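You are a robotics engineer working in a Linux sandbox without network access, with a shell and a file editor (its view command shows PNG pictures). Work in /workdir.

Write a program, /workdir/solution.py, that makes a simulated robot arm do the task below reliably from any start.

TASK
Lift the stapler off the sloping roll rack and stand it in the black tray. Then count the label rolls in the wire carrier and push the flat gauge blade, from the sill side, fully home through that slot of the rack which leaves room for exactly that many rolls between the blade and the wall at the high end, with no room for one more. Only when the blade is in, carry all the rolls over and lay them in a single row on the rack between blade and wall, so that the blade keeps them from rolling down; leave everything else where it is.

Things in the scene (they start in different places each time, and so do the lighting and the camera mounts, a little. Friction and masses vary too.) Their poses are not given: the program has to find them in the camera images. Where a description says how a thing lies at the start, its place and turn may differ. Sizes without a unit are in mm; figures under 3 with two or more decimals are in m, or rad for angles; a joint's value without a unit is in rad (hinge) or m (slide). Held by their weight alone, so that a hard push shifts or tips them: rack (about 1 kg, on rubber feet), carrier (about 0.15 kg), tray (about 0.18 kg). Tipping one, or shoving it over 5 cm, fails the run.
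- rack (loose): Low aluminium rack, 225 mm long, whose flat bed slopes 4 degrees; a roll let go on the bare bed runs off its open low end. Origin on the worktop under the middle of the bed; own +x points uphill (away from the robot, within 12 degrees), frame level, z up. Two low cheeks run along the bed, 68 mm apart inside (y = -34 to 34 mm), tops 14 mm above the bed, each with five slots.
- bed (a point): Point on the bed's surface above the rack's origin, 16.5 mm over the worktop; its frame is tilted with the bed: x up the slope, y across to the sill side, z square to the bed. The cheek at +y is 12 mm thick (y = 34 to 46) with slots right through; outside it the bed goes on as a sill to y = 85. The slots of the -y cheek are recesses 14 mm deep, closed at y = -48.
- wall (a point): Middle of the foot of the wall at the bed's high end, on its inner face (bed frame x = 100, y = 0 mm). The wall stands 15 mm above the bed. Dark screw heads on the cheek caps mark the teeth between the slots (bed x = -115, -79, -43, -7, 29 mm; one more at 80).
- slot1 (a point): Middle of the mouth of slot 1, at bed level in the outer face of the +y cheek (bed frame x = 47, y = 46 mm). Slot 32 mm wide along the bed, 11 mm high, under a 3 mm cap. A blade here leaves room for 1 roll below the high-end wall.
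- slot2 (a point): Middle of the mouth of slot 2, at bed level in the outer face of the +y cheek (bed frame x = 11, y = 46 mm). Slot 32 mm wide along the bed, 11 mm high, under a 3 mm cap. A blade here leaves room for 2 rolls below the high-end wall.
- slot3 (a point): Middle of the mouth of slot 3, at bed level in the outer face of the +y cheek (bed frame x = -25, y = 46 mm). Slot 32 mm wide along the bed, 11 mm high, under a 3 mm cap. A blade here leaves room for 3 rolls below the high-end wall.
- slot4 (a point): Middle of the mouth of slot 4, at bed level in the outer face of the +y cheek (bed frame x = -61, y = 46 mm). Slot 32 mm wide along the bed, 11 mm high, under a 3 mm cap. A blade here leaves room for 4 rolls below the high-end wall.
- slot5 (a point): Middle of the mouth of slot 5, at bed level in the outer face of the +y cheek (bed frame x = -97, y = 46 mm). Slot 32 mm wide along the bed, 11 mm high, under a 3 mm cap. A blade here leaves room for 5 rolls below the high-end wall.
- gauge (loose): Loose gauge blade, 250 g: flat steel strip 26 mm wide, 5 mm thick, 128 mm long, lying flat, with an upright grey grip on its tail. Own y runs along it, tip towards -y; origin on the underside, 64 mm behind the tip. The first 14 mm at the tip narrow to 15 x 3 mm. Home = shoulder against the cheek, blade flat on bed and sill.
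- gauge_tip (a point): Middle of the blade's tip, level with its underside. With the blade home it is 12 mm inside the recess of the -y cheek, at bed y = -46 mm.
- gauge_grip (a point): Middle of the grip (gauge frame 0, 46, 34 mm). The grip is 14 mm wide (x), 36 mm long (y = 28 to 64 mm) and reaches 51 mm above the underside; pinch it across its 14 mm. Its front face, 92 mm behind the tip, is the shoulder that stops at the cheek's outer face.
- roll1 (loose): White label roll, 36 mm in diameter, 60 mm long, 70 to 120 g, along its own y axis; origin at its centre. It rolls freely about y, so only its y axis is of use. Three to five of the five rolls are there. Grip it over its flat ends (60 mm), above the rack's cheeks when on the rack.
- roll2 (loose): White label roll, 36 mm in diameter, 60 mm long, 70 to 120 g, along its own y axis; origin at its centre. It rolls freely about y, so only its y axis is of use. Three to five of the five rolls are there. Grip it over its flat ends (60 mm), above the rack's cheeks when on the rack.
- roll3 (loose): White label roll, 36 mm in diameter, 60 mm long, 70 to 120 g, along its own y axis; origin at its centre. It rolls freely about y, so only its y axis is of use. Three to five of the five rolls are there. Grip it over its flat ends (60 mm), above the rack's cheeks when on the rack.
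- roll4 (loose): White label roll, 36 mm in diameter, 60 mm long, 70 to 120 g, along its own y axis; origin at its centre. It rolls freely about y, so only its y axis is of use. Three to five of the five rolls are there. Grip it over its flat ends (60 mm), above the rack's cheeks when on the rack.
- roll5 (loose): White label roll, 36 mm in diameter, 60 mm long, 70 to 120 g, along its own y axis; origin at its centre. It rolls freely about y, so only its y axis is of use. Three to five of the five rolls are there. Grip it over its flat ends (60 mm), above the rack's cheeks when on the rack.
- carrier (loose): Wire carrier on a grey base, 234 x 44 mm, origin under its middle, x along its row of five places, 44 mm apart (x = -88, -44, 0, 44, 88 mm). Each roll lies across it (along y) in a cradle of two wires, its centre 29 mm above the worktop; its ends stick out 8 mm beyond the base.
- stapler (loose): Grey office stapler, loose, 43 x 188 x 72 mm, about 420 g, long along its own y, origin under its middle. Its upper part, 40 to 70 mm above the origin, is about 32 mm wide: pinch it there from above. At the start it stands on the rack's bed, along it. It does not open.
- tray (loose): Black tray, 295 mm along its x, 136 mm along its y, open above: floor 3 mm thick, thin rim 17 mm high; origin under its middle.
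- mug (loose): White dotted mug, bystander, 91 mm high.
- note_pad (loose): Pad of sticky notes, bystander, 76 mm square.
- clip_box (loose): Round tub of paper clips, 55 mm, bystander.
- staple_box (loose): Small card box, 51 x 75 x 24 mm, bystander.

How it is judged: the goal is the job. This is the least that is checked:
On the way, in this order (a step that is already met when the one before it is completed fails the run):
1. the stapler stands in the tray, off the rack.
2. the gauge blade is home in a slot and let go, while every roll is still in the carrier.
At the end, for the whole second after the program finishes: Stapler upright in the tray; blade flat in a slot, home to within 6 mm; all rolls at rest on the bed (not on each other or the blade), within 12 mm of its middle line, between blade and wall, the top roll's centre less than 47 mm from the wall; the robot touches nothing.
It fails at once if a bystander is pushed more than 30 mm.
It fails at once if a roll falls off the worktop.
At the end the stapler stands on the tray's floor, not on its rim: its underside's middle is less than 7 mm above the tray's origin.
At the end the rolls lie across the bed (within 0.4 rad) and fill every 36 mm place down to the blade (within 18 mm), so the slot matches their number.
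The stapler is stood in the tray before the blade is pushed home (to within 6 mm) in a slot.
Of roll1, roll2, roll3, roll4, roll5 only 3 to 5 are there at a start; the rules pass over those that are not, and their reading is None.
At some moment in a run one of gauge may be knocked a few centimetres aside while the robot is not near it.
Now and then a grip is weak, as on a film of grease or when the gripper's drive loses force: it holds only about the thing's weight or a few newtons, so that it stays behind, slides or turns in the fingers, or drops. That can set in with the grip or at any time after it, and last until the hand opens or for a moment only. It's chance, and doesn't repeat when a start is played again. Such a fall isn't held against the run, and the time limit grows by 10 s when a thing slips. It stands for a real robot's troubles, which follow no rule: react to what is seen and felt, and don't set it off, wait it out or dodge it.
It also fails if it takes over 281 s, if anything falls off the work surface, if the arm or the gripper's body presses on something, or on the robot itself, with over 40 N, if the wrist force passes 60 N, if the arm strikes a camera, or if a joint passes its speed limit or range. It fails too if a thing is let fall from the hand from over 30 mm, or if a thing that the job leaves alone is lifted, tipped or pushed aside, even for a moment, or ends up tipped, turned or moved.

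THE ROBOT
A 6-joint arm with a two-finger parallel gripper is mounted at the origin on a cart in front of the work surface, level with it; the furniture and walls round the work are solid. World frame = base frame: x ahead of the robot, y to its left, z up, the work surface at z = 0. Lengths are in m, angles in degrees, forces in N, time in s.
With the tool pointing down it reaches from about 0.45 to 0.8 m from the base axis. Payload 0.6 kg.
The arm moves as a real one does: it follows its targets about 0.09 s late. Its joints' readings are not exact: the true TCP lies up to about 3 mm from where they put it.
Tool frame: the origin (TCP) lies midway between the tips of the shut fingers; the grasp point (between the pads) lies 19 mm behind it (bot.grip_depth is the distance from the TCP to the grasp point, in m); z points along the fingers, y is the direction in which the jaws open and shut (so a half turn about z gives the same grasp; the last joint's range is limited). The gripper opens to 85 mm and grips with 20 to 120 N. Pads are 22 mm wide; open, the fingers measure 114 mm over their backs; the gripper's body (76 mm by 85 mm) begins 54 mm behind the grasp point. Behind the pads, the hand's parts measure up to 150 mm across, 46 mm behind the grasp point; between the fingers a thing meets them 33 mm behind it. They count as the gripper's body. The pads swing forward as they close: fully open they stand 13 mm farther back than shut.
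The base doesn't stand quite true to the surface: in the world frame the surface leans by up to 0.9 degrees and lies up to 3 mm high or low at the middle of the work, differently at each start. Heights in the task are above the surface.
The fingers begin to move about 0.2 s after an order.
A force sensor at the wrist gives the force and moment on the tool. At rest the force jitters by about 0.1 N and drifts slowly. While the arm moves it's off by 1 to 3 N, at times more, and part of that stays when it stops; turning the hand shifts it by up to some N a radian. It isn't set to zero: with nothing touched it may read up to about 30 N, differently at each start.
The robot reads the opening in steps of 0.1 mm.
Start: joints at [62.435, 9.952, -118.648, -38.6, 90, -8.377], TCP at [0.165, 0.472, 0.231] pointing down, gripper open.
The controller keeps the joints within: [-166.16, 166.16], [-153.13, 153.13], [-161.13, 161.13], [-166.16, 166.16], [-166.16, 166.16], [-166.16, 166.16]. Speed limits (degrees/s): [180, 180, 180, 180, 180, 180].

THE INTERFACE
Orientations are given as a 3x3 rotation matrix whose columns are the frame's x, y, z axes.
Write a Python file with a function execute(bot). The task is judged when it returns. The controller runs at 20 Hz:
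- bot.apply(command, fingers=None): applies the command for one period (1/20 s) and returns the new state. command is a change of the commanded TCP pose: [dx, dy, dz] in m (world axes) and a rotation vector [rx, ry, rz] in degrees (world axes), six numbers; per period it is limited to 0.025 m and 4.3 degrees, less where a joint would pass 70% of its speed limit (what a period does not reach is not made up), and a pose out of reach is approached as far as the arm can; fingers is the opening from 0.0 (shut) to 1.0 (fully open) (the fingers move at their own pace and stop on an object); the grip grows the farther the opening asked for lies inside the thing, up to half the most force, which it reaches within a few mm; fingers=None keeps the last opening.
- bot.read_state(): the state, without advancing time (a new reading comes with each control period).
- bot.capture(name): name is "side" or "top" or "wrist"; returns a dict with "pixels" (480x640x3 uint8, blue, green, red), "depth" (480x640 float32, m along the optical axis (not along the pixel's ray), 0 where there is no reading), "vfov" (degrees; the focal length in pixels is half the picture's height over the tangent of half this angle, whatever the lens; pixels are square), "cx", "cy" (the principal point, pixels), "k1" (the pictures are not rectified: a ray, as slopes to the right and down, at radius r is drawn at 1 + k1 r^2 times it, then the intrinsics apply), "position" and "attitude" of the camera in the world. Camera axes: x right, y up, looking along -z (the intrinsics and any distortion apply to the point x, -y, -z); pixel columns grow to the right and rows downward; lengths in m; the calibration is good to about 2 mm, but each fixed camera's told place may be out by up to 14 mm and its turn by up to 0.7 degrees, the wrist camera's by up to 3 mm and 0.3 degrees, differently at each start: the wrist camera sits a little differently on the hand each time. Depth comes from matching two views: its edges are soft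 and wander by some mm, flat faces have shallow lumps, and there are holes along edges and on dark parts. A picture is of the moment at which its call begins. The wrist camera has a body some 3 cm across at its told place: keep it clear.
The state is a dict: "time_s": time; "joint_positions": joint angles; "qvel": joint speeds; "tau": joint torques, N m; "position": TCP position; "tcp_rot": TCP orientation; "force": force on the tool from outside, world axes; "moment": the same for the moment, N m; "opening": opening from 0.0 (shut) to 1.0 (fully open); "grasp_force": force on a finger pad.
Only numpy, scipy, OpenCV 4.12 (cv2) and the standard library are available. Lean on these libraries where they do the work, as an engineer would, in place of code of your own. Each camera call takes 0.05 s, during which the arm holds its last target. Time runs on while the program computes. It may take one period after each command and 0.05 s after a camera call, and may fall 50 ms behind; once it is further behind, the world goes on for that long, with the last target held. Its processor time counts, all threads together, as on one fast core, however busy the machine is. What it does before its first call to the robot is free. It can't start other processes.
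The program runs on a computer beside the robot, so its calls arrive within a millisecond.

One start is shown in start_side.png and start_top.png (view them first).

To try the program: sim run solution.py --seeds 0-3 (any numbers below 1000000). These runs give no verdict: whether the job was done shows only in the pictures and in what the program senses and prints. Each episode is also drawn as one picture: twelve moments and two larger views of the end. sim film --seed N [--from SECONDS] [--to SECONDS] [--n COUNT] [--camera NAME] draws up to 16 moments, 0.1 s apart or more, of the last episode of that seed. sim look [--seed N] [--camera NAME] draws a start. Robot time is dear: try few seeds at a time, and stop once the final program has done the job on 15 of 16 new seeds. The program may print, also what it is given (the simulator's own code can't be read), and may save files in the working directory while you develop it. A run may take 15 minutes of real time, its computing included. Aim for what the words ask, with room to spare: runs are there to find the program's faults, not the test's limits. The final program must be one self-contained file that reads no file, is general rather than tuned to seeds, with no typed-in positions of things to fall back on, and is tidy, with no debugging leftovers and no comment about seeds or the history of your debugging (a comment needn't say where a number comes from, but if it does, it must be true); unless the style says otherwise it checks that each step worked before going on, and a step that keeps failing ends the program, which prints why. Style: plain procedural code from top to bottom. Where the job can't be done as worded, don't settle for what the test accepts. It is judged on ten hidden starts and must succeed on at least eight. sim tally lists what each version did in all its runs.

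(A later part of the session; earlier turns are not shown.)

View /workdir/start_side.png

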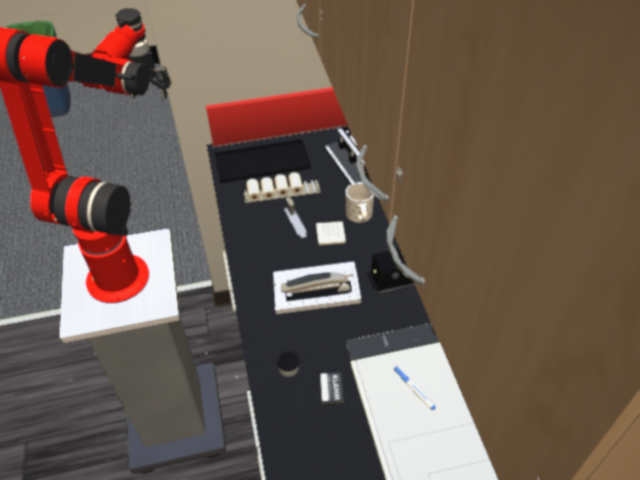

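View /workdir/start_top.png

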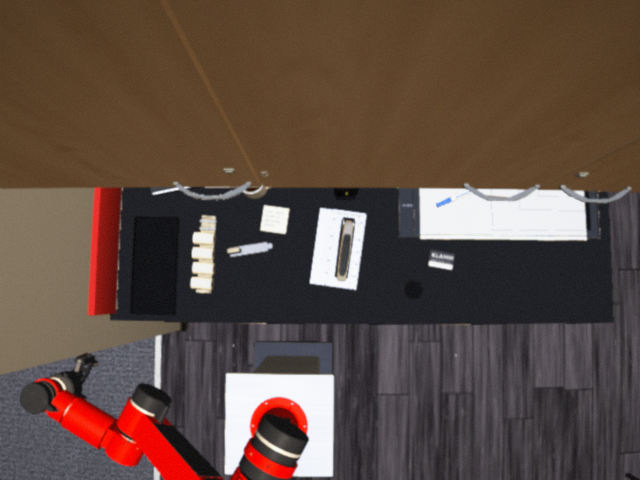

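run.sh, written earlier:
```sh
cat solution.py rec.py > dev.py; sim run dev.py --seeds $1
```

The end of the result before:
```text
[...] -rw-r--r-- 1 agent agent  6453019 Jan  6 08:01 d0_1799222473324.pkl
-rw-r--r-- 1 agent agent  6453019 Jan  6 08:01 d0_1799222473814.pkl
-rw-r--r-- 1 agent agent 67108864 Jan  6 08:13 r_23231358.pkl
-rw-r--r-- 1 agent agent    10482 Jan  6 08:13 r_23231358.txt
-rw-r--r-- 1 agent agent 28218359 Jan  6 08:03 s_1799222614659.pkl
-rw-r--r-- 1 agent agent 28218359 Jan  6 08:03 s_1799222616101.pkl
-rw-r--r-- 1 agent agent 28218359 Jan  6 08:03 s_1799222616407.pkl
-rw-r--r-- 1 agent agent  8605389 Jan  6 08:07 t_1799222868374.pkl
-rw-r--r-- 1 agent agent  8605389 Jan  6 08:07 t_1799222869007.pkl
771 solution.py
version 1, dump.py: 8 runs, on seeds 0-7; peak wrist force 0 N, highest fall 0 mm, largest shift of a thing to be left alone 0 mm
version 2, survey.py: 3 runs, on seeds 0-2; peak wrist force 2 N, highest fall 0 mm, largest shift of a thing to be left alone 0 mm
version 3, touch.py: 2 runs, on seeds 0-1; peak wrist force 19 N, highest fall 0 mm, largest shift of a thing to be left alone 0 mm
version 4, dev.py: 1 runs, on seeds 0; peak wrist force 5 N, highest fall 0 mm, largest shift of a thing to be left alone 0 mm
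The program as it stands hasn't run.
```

```bash
cd /workdir; rm data/r_*; python3 - <<'E'
s=open('rec.py').read()
s=s.replace("        _pk.dump(","""        for c in B.shots:
            c['pixels']=cv2.imencode('.jpg',c['pixels'],[1,96])[1]; c['depth']=np.clip(c['depth']*50000,0,65535).astype(np.uint16)
        B.shots=B.shots[:80]
        _pk.dump(""")
open('rec.py','w').write(s)
s=open('solution.py').read()
a=s.index("            best = np.zeros((0, 3))"); b=s.index("    return None\n\n\ndef find_rolls")
s=s[:a]+'''            poses = [frame(grip - GRIP_HEIGHT * up, axes(way, up)) for way in (along, -along)]
            blades = []
            for pose in poses:
                x, y, z = np.moveaxis(local(pose, view["points"]), -1, 0)
                blades.append(np.sum((np.abs(x - 0.062) < 0.030) & (np.abs(y) < 0.016)
                                     & (np.abs(z - BLADE_THICKNESS) < 0.002)))
            if max(blades) > 200:
                return poses[np.argmax(blades)]
'''+s[b:]
s=s.replace('''    return abs(opening(bot) - hand["grip"]) < 0.003''','''    return opening(bot) > hand["opening"] + 0.005''')
s=s.replace('''    hand["grip"] = opening(bot)
    return abs(hand["grip"] - width) < 0.007''','''    return abs(opening(bot) - width) < 0.007''')
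open('solution.py','w').write(s)
E
cat >> lib.py <<'E'
def load(tag):
    d=pickle.load(open('data/r_%s.pkl'%tag,'rb'))
    for c in d['shots']:
        c['pixels']=cv2.imdecode(c['pixels'],1); c['depth']=c['depth'].astype(np.float32)/50000
    return d
def trace(d,t0,t1,k=1):
    np.set_printoptions(suppress=True,precision=2,linewidth=170)
    for p,f,s in [l for l in d['log'] if t0<=l[2]['time_s']<=t1][::k]:
        print('%.2f'%s['time_s'],(s['position']*1000).round(1),'o %.1f gf %.1f'%(s['opening']*85,s['grasp_force']),s['force'].round(1),s['moment'].round(3))
E
bash run.sh 1-4; grep -HE "held_|grasp|False$|find_gauge" data/r_*.txt | cut -c8-200
```

```text
seed 1: ran (107.92 s, 1.12 s of it while the program computed)
  peaks (forces smoothed over 0.04 s; joint_speed as a share of its limit): {'wrist_N': 4.87, 'joint_speed': 0.43}
  printed:
    The stapler stands in the tray.
    The blade is home in slot 4.
    All rolls lie between blade and wall.
    tag 23432605 camera err -0.0014911783786079149
seed 2: ran (108.42 s, 1.77 s of it while the program computed)
  peaks (forces smoothed over 0.04 s; joint_speed as a share of its limit): {'wrist_N': 5.69, 'joint_speed': 0.41}
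  printed:
    The stapler stands in the tray.
    The blade is home in slot 4.
    All rolls lie between blade and wall.
    tag 23438464 camera err 0.0008428802810698593
seed 3: ran (119.89 s, 1.74 s of it while the program computed)
  peaks (forces smoothed over 0.04 s; joint_speed as a share of its limit): {'wrist_N': 6.13, 'joint_speed': 0.41}
  printed:
    The stapler stands in the tray.
    The blade is home in slot 5.
    All rolls lie between blade and wall.
    tag 23448977 camera err 0.0006965341144313854
seed 4: ran (96.22 s, 1.27 s of it while the program computed)
  peaks (forces smoothed over 0.04 s; joint_speed as a share of its limit): {'wrist_N': 4.99, 'joint_speed': 0.41}
  printed:
    The stapler stands in the tray.
    The blade is home in slot 3.
    All rolls lie between blade and wall.
    tag 23410444 camera err 0.0004307651963586094
seed 1 drawn, picture: /workdir/pics/film_18_1.png
seed 2 drawn, picture: /workdir/pics/film_18_2.png
seed 3 drawn, picture: /workdir/pics/film_18_3.png
seed 4 drawn, picture: /workdir/pics/film_18_4.png
4 run
23410444.txt:9.77-9.77 #5 find_gauge() -> <[506.7  98.7   2. ] y-89.7 p-0.2> bed<[-65.7 327.8 -15.1] y-80.5 p-0.5>
23410444.txt:11.21-11.21 #6 stapler_in_tray(<[ 510.8 -230.1   89.5] y-9.7 p3.1>) -> False
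23410444.txt:11.21-14.51 #6 grasp( <[ 512.6 -230.3   55.5] y-9.7 p3.1> 0.0320 0.0350) -> True open 31.1 f 60
23410444.txt:29.48-29.53 #9 find_gauge() -> None
23410444.txt:31.68-31.68 #10 find_gauge() -> <[503.6  96.    1.7] y-87.9 p0.1> bed<[-69.8 325.6 -11.4] y-78.7 p-0.9>
23410444.txt:31.68-34.88 #10 grasp( <[503.8  94.   18.7] y-87.9 p0.1> 0.0140 0.0240) -> True open 13.2 f 61
23410444.txt:36.43-36.68 #11 held_gauge() -> <[-2.   0.  17.4] y0.0 p-0.0>
23410444.txt:46.03-46.03 #12 find_gauge() -> <[ 505.3 -168.9   17.6] y-97.6 p0.5> bed<[-25.   64.3   0.2] y-88.3 p-0.0>
23410444.txt:48.73-48.78 #13 find_gauge() -> <[ 506.7 -167.9   17.5] y-98.3 p0.4> bed<[-23.9  64.5  -0.2] y-89.1 p0.0>
23410444.txt:51.63-54.68 #14 grasp( <[391.9 238.7  28.3] y-4.1 p-0.5> 0.0600 0.0160) -> True open 58.1 f 64
23410444.txt:58.28-58.53 #15 held_roll() -> [-0.  0. -2.]
23410444.txt:63.83-63.83 #16 find_gauge() -> <[ 506.4 -167.9   17.5] y-97.3 p0.4> bed<[-24.1  64.4  -0.2] y-88.2 p0.0>
23410444.txt:66.69-69.74 #17 grasp( <[479.4 225.3  27.6] y-4.6 p-0.5> 0.0600 0.0160) -> True open 58.1 f 64
23410444.txt:73.19-73.44 #18 held_roll() -> [ 0.   0.  -2.3]
23410444.txt:78.89-78.89 #19 find_gauge() -> <[ 506.6 -167.5   17.5] y-98.0 p0.4> bed<[-23.9  64.8  -0.1] y-88.8 p0.0>
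23410444.txt:81.74-84.84 #20 grasp( <[567.5 218.9  26.9] y-4.1 p-0.5> 0.0600 0.0160) -> True open 58.1 f 64
23410444.txt:88.14-88.39 #21 held_roll() -> [-0.1  0.  -2.4]
23410444.txt:93.84-93.84 #22 find_gauge() -> <[ 506.7 -167.7   17.5] y-95.8 p0.7> bed<[-23.8  64.7   0. ] y-86.6 p-0.0>
23432605.txt:9.56-9.56 #5 find_gauge() -> <[483.6  88.5   3.1] y-104.9 p0.1> bed<[  9.7 334.3 -16.4] y-115.5 p1.3>
23432605.txt:10.93-10.93 #6 stapler_in_tray(<[ 523.7 -241.2   89.3] y10.5 p3.1>) -> False
23432605.txt:10.93-14.23 #6 grasp( <[ 525.5 -240.9   55.4] y10.5 p3.1> 0.0320 0.0350) -> True open 31.0 f 60
23432605.txt:29.02-29.02 #9 find_gauge() -> None
23432605.txt:31.17-31.17 #10 find_gauge() -> <[481.7  86.9   2.8] y-103.7 p0.2> bed<[  5.9 332.9 -17.3] y-114.2 p1.6>
23432605.txt:31.17-34.37 #10 grasp( <[481.3  85.   19.8] y-103.7 p0.2> 0.0140 0.0240) -> True open 13.1 f 61
23432605.txt:35.92-36.17 #11 held_gauge() -> <[-2.   0.  17.6] y0.0 p-0.0>
23432605.txt:45.77-45.77 #12 find_gauge() -> <[ 465.  -189.5   15.8] y-80.8 p-0.1> bed<[-60.3  64.3  -0.2] y-91.4 p0.0>
23432605.txt:48.47-48.47 #13 find_gauge() -> <[ 463.9 -190.2   15.9] y-79.2 p0.0> bed<[-60.   64.2  -0.1] y-89.7 p-0.0>
23432605.txt:51.17-54.22 #14 grasp( <[483.8 183.9  28.6] y-0.3 p-0.7> 0.0600 0.0160) -> True open 57.8 f 64
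23432605.txt:57.37-57.62 #15 held_roll() -> [ 0.1  0.  -1.9]
23432605.txt:62.82-62.87 #16 find_gauge() -> <[ 461.3 -191.1   15.6] y-78.2 p0.2> bed<[-62.6  63.8  -0.1] y-88.8 p0.0>
23432605.txt:65.53-68.58 #17 grasp( <[528.2 185.   28.1] y-0.8 p-0.7> 0.0600 0.0160) -> True open 57.8 f 64
23432605.txt:71.47-71.72 #18 held_roll() -> [ 0.  0. -2.]
23432605.txt:76.83-76.83 #19 find_gauge() -> <[ 461.3 -191.1   15.6] y-80.6 p0.1> bed<[-62.5  63.9  -0.1] y-91.3 p-0.0>
23432605.txt:79.56-82.61 #20 grasp( <[572.6 180.5  27.6] y-0.8 p-0.8> 0.0600 0.0160) -> True open 57.8 f 64
23432605.txt:85.51-85.76 #21 held_roll() -> [-0.1  0.  -2.1]
23432605.txt:91.11-91.11 #22 find_gauge() -> <[ 461.2 -190.9   15.7] y-80.8 p0.0> bed<[-62.6  64.   -0.2] y-91.4 p0.0>
23432605.txt:93.90-97.00 #23 grasp( <[617.2 183.   27. ] y-1.2 p-0.7> 0.0600 0.0160) -> True open 57.8 f 64
23432605.txt:99.95-100.20 #24 held_roll() -> [-0.4  0.  -2.1]
23432605.txt:105.55-105.55 #25 find_gauge() -> <[ 461.2 -190.7   15.7] y-81.6 p-0.0> bed<[-62.6  64.2  -0.1] y-92.2 p-0.0>
23438464.txt:9.73-9.73 #5 find_gauge() -> <[470.   61.1   2.3] y-86.0 p-0.5> bed<[-65.8 310.7  -9.5] y-76.7 p-1.0>
23438464.txt:11.13-11.13 #6 stapler_in_tray(<[ 474.6 -253.3   84.9] y-7.8 p4.1>) -> False
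23438464.txt:11.13-14.43 #6 grasp( <[ 477.  -253.4   51. ] y-7.8 p4.1> 0.0320 0.0350) -> True open 31.0 f 59
23438464.txt:27.66-27.66 #9 find_gauge() -> None
23438464.txt:29.71-29.78 #10 find_gauge() -> <[469.4  62.6   1.2] y-86.1 p-0.5> bed<[-69.  309.6 -11.8] y-76.8 p-0.9>
23438464.txt:29.78-32.98 #10 grasp( <[469.5  60.4  18.1] y-86.1 p-0.5> 0.0140 0.0240) -> True open 13.1 f 61
23438464.txt:34.38-34.63 #11 held_gauge() -> <[-2.   0.  17.6] y0.0 p-0.1>
23438464.txt:44.23-44.30 #12 find_gauge() -> <[ 438.  -180.6   11.3] y-99.1 p-0.5> bed<[-59.9  64.6  -0.1] y-89.8 p-0.0>
23438464.txt:47.00-47.07 #13 find_gauge() -> <[ 435.9 -182.2   10.9] y-98.6 p-0.2> bed<[-60.   64.8   0.1] y-89.3 p0.0>
23438464.txt:49.95-53.00 #14 grasp( <[443.5 212.9  28.7] y-6.5 p0.2> 0.0600 0.0160) -> True open 58.0 f 63
23438464.txt:56.35-56.60 #15 held_roll() -> [-0.2  0.  -1.9]
23438464.txt:61.85-61.90 #16 find_gauge() -> <[ 438.7 -182.7   11.2] y-99.1 p-0.2> bed<[-57.2  64.8   0.1] y-89.8 p0.0>
23438464.txt:64.80-67.85 #17 grasp( <[487.9 211.   28.8] y-6.1 p0.2> 0.0600 0.0160) -> True open 58.0 f 64
23438464.txt:71.05-71.30 #18 held_roll() -> [-0.4  0.  -2.1]
23438464.txt:76.50-76.50 #19 find_gauge() -> <[ 438.8 -183.    11.2] y-99.0 p-0.2> bed<[-57.   64.5   0.2] y-89.7 p-0.0>
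23438464.txt:79.38-82.43 #20 grasp( <[531.7 204.5  28.8] y-6.0 p0.2> 0.0600 0.0160) -> True open 58.0 f 64
23438464.txt:85.58-85.83 #21 held_roll() -> [-0.5  0.  -2.3]
23438464.txt:91.18-91.18 #22 find_gauge() -> <[ 438.6 -183.2   11.2] y-95.3 p0.1> bed<[-57.2  64.3   0.2] y-86.1 p-0.0>
23438464.txt:94.08-97.12 #23 grasp( <[574.9 196.7  28.9] y-5.8 p0.2> 0.0600 0.0160) -> True open 58.0 f 64
23438464.txt:100.33-100.58 #24 held_roll() -> [-0.1  0.  -2.3]
23438464.txt:105.97-105.97 #25 find_gauge() -> <[ 438.6 -182.6   11.1] y-99.1 p-0.2> bed<[-57.3  64.8   0. ] y-89.8 p-0.0>
23448977.txt:9.75-9.75 #5 find_gauge() -> <[443.9  87.   -1. ] y-72.1 p-0.1> bed<[-45.9 312.2 -14.1] y-74.3 p-1.1>
23448977.txt:11.28-11.28 #6 stapler_in_tray(<[ 491.2 -222.7   85.5] y4.4 p4.6>) -> False
23448977.txt:11.28-14.58 #6 grasp( <[ 493.9 -222.5   51.6] y4.4 p4.6> 0.0320 0.0350) -> True open 31.0 f 59
23448977.txt:28.90-28.90 #9 find_gauge() -> None
23448977.txt:30.95-30.95 #10 find_gauge() -> <[441.4  84.3  -0.8] y-74.0 p0.1> bed<[-50.9 310.5 -13.2] y-76.2 p-1.0>
23448977.txt:30.95-34.20 #10 grasp( <[441.7  82.3  16.2] y-74.0 p0.1> 0.0140 0.0240) -> True open 13.1 f 61
23448977.txt:35.60-35.85 #11 held_gauge() -> <[-2.   0.  17.7] y0.0 p0.0>
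23448977.txt:45.40-45.40 #12 find_gauge() -> <[ 405.1 -163.4    7.4] y-87.1 p-0.0> bed<[-95.4  64.4  -0. ] y-89.2 p-0.0>
23448977.txt:48.10-48.10 #13 find_gauge() -> <[ 404.  -163.     7.9] y-87.6 p-0.1> bed<[-96.   63.6  -0.1] y-89.7 p-0.0>
23448977.txt:50.69-53.79 #14 grasp( <[418.3 173.7  25.2] y-4.0 p0.8> 0.0600 0.0160) -> True open 57.8 f 63
23448977.txt:56.74-56.99 #15 held_roll() -> [-0.1  0.  -1.7]
23448977.txt:62.39-62.45 #16 find_gauge() -> <[ 401.7 -163.2    7.7] y-90.2 p-0.4> bed<[-98.2  63.6  -0. ] y-92.3 p-0.0>
23448977.txt:64.88-67.98 #17 grasp( <[461.8 164.9  25.7] y-4.3 p0.8> 0.0600 0.0160) -> True open 57.8 f 63
23448977.txt:70.68-70.93 #18 held_roll() -> [ 0.1  0.  -1.9]
23448977.txt:76.08-76.08 #19 find_gauge() -> <[ 401.4 -162.8    7.6] y-90.4 p-0.4> bed<[-98.5  64.    0. ] y-92.6 p0.0>
23448977.txt:78.62-81.72 #20 grasp( <[506.3 163.5  26.4] y-4.4 p0.8> 0.0600 0.0160) -> True open 57.8 f 64
23448977.txt:84.42-84.67 #21 held_roll() -> [ 0.   0.  -2.2]
23448977.txt:89.82-89.82 #22 find_gauge() -> <[ 401.4 -162.7    7.7] y-89.7 p-0.4> bed<[-98.5  64.    0.1] y-91.8 p0.0>
23448977.txt:92.33-95.43 #23 grasp( <[550.5 161.4  27.1] y-5.0 p0.8> 0.0600 0.0160) -> True open 57.8 f 64
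23448977.txt:98.18-98.43 #24 held_roll() -> [ 0.1  0.  -2.2]
23448977.txt:103.68-103.68 #25 find_gauge() -> <[ 401.6 -162.9    7.7] y-89.8 p-0.3> bed<[-98.2  63.8   0. ] y-91.9 p0.0>
23448977.txt:106.15-109.20 #26 grasp( <[594.8 159.6  27.7] y-4.2 p0.8> 0.0600 0.0160) -> True open 57.8 f 64
23448977.txt:111.90-112.15 #27 held_roll() -> [ 0.1  0.  -2.3]
23448977.txt:117.45-117.45 #28 find_gauge() -> <[ 401.3 -162.6    7.6] y-89.5 p-0.3> bed<[-98.6  64.1  -0.1] y-91.6 p0.0>
```

```bash
cd /workdir; sed -n '/51.63\|49.95-53.00/,/76.50/p' data/r_23438464.txt | cut -c1-250; python3 - <<'E'
from lib import *
for t,a,b in (('23438464',56.6,60.6),('23432605',57.6,61.6)):
    d=load(t); trace(d,a,b,3); print()
d=load('23438464')
cv2.imwrite('a.png',np.vstack([np.hstack([d['shots'][i]['pixels'] for i in r]) for r in ((11,12),(15,16))]))
E
```

View /workdir/a.png

```text
49.95-53.00 #14 grasp( <[443.5 212.9  28.7] y-6.5 p0.2> 0.0600 0.0160) -> True open 58.0 f 63
53.00-53.00 #14 clear_height(<[ 454.2 -250.9   30.7] y-9.3 p4.2> (-0.024, 0.024, 0.05) 0.0180) -> 0.0945
53.00-53.90 #14 lift( <[ 454.2 -250.9   30.7] y-9.3 p4.2> (-0.024, 0.024, 0.05) (-0.024, 0.024, 0.038) 0.0180) -> True
53.90-56.35 #14 carry_over( <[ 454.2 -250.9   30.7] y-9.3 p4.2>) -> True
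56.35-56.60 #15 held_roll() -> [-0.2  0.  -1.9]
57.10-58.45 #15 feel( <[ 454.2 -250.9   31.8] y-9.3 p4.2> 0.0300 3) -> False left[0. 0. 0.]
58.45-59.45 #15 feel( <[ 454.5 -251.    27.8] y-9.3 p4.2> 0.0070 1.5000) -> True left[ 0.2  0.  -0.9]
61.85-61.85 #16 find_bed() -> <[ 484.6 -255.8   14.9] y-9.3 p4.1>
61.85-61.90 #16 find_gauge() -> <[ 438.7 -182.7   11.2] y-99.1 p-0.2> bed<[-57.2  64.8   0.1] y-89.8 p0.0>
61.90-61.90 #16 find_rolls() -> [<[ 451.2 -251.9   30.4] y-8.8 p-0.0>] bed[[-32.4  -1.5  17.9]]
64.70-64.80 #17 find_rolls() -> [<[487.8 211.   31.8] y-6.1 p0.2>,<[531.2 204.9  32.1] y-6.5 p0.2>,<[574.4 197.4  32.1] y-6.7 p0.2>] bed[]
65.80-67.40 #17 feel( <[487.9 211.   28.8] y-6.1 p0.2> 0.0400 6) -> False left[0. 0. 0.]
64.80-67.85 #17 grasp( <[487.9 211.   28.8] y-6.1 p0.2> 0.0600 0.0160) -> True open 58.0 f 64
67.85-67.85 #17 clear_height(<[ 491.8 -257.1   33.4] y-9.3 p4.1> (-0.024, 0.024, 0.05) 0.0180) -> 0.0793
67.85-68.55 #17 lift( <[ 491.8 -257.1   33.4] y-9.3 p4.1> (-0.024, 0.024, 0.05) (-0.024, 0.024, 0.038) 0.0180) -> True
68.55-71.05 #17 carry_over( <[ 491.8 -257.1   33.4] y-9.3 p4.1>) -> True
71.05-71.30 #18 held_roll() -> [-0.4  0.  -2.1]
71.65-73.00 #18 feel( <[ 492.1 -257.1   34.3] y-9.3 p4.1> 0.0300 3) -> False left[0. 0. 0.]
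73.00-74.00 #18 feel( <[ 492.4 -257.1   30.4] y-9.3 p4.1> 0.0070 1.5000) -> True left[ 0.3  0.  -1.1]
76.50-76.50 #19 find_bed() -> <[ 484.6 -255.8   14.8] y-9.3 p4.1>
56.65 [ 454.3 -250.6   94.5] o 58.0 gf 64.1 [ -0.6  -2.9 -13. ] [ 0.19  0.02 -0.  ]
56.80 [ 455.2 -251.4   90.7] o 58.0 gf 64.1 [ -0.2  -3.7 -12.1] [ 0.18 -0.    0.01]
56.95 [ 453.7 -251.    74.6] o 58.0 gf 64.1 [ -0.   -3.3 -13.5] [0.2  0.03 0.01]
57.10 [ 452.3 -250.5   60.3] o 58.0 gf 64.2 [ -0.1  -3.2 -13.5] [0.21 0.02 0.  ]
57.25 [ 452.7 -250.9   58.6] o 58.0 gf 64.2 [ -0.7  -3.5 -12.7] [0.2  0.02 0.02]
57.40 [ 452.5 -250.7   58.5] o 58.0 gf 64.2 [ -0.5  -3.3 -13. ] [0.2  0.01 0.  ]
57.55 [ 453.1 -251.2   57.9] o 58.0 gf 64.2 [ -0.1  -3.1 -12.4] [ 0.2  -0.02  0.  ]
57.70 [ 452.4 -250.7   52.2] o 58.0 gf 64.2 [ -0.6  -3.2 -13.1] [0.2  0.03 0.  ]
57.85 [ 452.9 -251.1   47.7] o 58.0 gf 64.2 [ -0.9  -3.3 -12.8] [ 0.2   0.01 -0.  ]
58.00 [ 453.3 -251.2   43.2] o 58.0 gf 64.2 [ -0.8  -3.4 -13. ] [0.2  0.02 0.  ]
58.15 [ 453.8 -251.    38.7] o 58.0 gf 64.2 [ -0.6  -3.3 -13.1] [0.2  0.03 0.01]
58.30 [ 454.2 -251.    34.3] o 58.0 gf 64.2 [ -0.4  -2.9 -12.9] [0.2  0.01 0.01]
58.45 [ 454.  -250.7   31.4] o 58.0 gf 64.2 [ -0.4  -3.3 -13.3] [0.21 0.04 0.01]
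58.60 [ 454.3 -250.9   31.7] o 58.0 gf 64.2 [ -0.8  -3.  -13. ] [0.21 0.03 0.  ]
58.75 [ 454.3 -250.9   31.7] o 58.0 gf 64.2 [ -0.7  -3.3 -13. ] [0.2  0.03 0.01]
58.90 [ 454.5 -251.    31.8] o 58.0 gf 64.2 [ -0.8  -3.1 -12.8] [0.2  0.01 0.01]
59.05 [ 454.5 -251.    30.7] o 58.0 gf 64.2 [ -0.5  -3.2 -13.3] [0.2  0.02 0.01]
59.20 [ 454.6 -251.    29.5] o 58.0 gf 64.2 [ -0.6  -3.1 -13.3] [0.21 0.02 0.01]
59.35 [ 454.6 -251.    28.4] o 58.0 gf 64.2 [ -0.5  -3.4 -12.9] [0.21 0.03 0.02]
59.50 [ 454.8 -251.1   28.3] o 58.0 gf 64.3 [ -0.8  -3.3 -12.1] [0.23 0.06 0.01]
59.65 [ 454.6 -251.    28.3] o 58.0 gf 64.2 [ -0.5  -3.5 -13. ] [ 0.2   0.02 -0.  ]
59.80 [ 454.9 -251.2   28.8] o 71.9 gf 0.0 [ -0.5  -3.3 -11.9] [0.2  0.02 0.  ]
59.95 [ 454.8 -251.1   28.8] o 71.9 gf 0.0 [ -0.5  -3.2 -12.4] [0.19 0.01 0.01]
60.10 [ 454.1 -250.6   34. ] o 71.9 gf 0.0 [ -0.7  -3.1 -13.2] [0.2  0.02 0.02]
60.25 [ 453.5 -250.5   53. ] o 71.9 gf 0.0 [ -0.9  -3.3 -12.4] [0.19 0.01 0.01]
60.40 [ 452.8 -250.8   73.1] o 71.9 gf 0.0 [  0.2  -3.1 -11.3] [0.2  0.01 0.  ]
60.55 [ 451.7 -250.6   80.2] o 71.9 gf 0.0 [ -0.4  -3.4 -12.1] [ 0.2  -0.02  0.01]

57.67 [ 504.6 -247.6   91.3] o 57.8 gf 64.1 [ 0.7 -7.8 -4.3] [-0.04  0.12 -0.12]
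57.82 [ 505.7 -248.4   86.8] o 57.8 gf 64.1 [ 1.7 -8.4 -3.1] [-0.05  0.07 -0.14]
57.97 [ 503.2 -247.8   69.8] o 57.8 gf 64.1 [ 0.3 -7.4 -4.9] [-0.05  0.13 -0.15]
58.12 [ 502.4 -247.7   62.5] o 57.8 gf 64.1 [ 0.5 -8.1 -4.8] [-0.04  0.14 -0.13]
58.27 [ 502.9 -248.    63.2] o 57.8 gf 64.1 [ 0.3 -7.7 -5.1] [-0.04  0.15 -0.12]
58.42 [ 503.5 -248.4   63.7] o 57.8 gf 64.1 [ 0.7 -7.7 -4.3] [-0.04  0.14 -0.13]
58.57 [ 503.1 -248.1   58.9] o 57.8 gf 64.1 [ 0.9 -8.4 -4.5] [-0.05  0.12 -0.14]
58.72 [ 503.1 -248.2   54. ] o 57.8 gf 64.1 [ 1.5 -8.5 -4.2] [-0.05  0.12 -0.14]
58.87 [ 503.5 -248.4   49.6] o 57.8 gf 64.1 [ 0.6 -8.  -4.5] [-0.07  0.12 -0.13]
59.02 [ 503.9 -248.2   45.2] o 57.8 gf 64.1 [ 0.8 -8.2 -4.3] [-0.04  0.11 -0.14]
59.17 [ 504.3 -248.    40.7] o 57.8 gf 64.1 [ 1.3 -8.  -4.5] [-0.05  0.13 -0.14]
59.32 [ 504.2 -247.7   36.5] o 57.8 gf 64.1 [ 0.9 -8.2 -5.1] [-0.05  0.13 -0.14]
59.47 [ 504.7 -248.    36.8] o 57.8 gf 64.1 [ 1.3 -8.3 -4.3] [-0.05  0.09 -0.13]
59.62 [ 504.7 -248.    36.8] o 57.8 gf 64.1 [ 1.  -7.8 -4.2] [-0.05  0.11 -0.14]
59.77 [ 504.7 -248.    36.8] o 57.8 gf 64.1 [ 0.8 -8.1 -4.3] [-0.05  0.12 -0.14]
59.92 [ 504.6 -247.9   36. ] o 57.8 gf 64.1 [ 1.  -8.2 -4.4] [-0.05  0.12 -0.14]
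60.07 [ 504.7 -247.9   34.8] o 57.8 gf 64.1 [ 0.7 -8.1 -4.6] [-0.06  0.13 -0.13]
60.22 [ 504.7 -247.8   33.7] o 57.8 gf 64.1 [ 0.6 -8.4 -4.3] [-0.04  0.11 -0.13]
60.37 [ 504.8 -247.9   32.9] o 57.8 gf 64.2 [ 0.6 -8.1 -3.8] [-0.03  0.15 -0.14]
60.52 [ 504.8 -247.9   32.9] o 57.8 gf 64.2 [ 0.6 -8.2 -4. ] [-0.04  0.13 -0.14]
60.67 [ 504.8 -247.9   32.9] o 63.6 gf 0.0 [ 0.6 -7.9 -3.6] [-0.04  0.11 -0.13]
60.82 [ 504.8 -247.9   32.9] o 71.9 gf 0.0 [ 0.6 -8.3 -3.9] [-0.04  0.1  -0.13]
60.97 [ 504.7 -247.9   33. ] o 71.9 gf 0.0 [ 1.  -7.8 -4.2] [-0.05  0.1  -0.15]
61.12 [ 504.  -247.4   42.8] o 71.9 gf 0.0 [ 0.2 -7.6 -3.9] [-0.04  0.1  -0.14]
61.27 [ 503.9 -247.9   64.4] o 71.9 gf 0.0 [ 1.2 -8.1 -3.2] [-0.05  0.12 -0.13]
61.42 [ 503.8 -248.5   81.6] o 71.9 gf 0.0 [ 0.6 -7.6 -2.8] [-0.04  0.1  -0.14]
61.57 [ 501.3 -247.6   84.4] o 71.9 gf 0.0 [ 0.9 -8.7 -5.4] [-0.05  0.12 -0.14]
```

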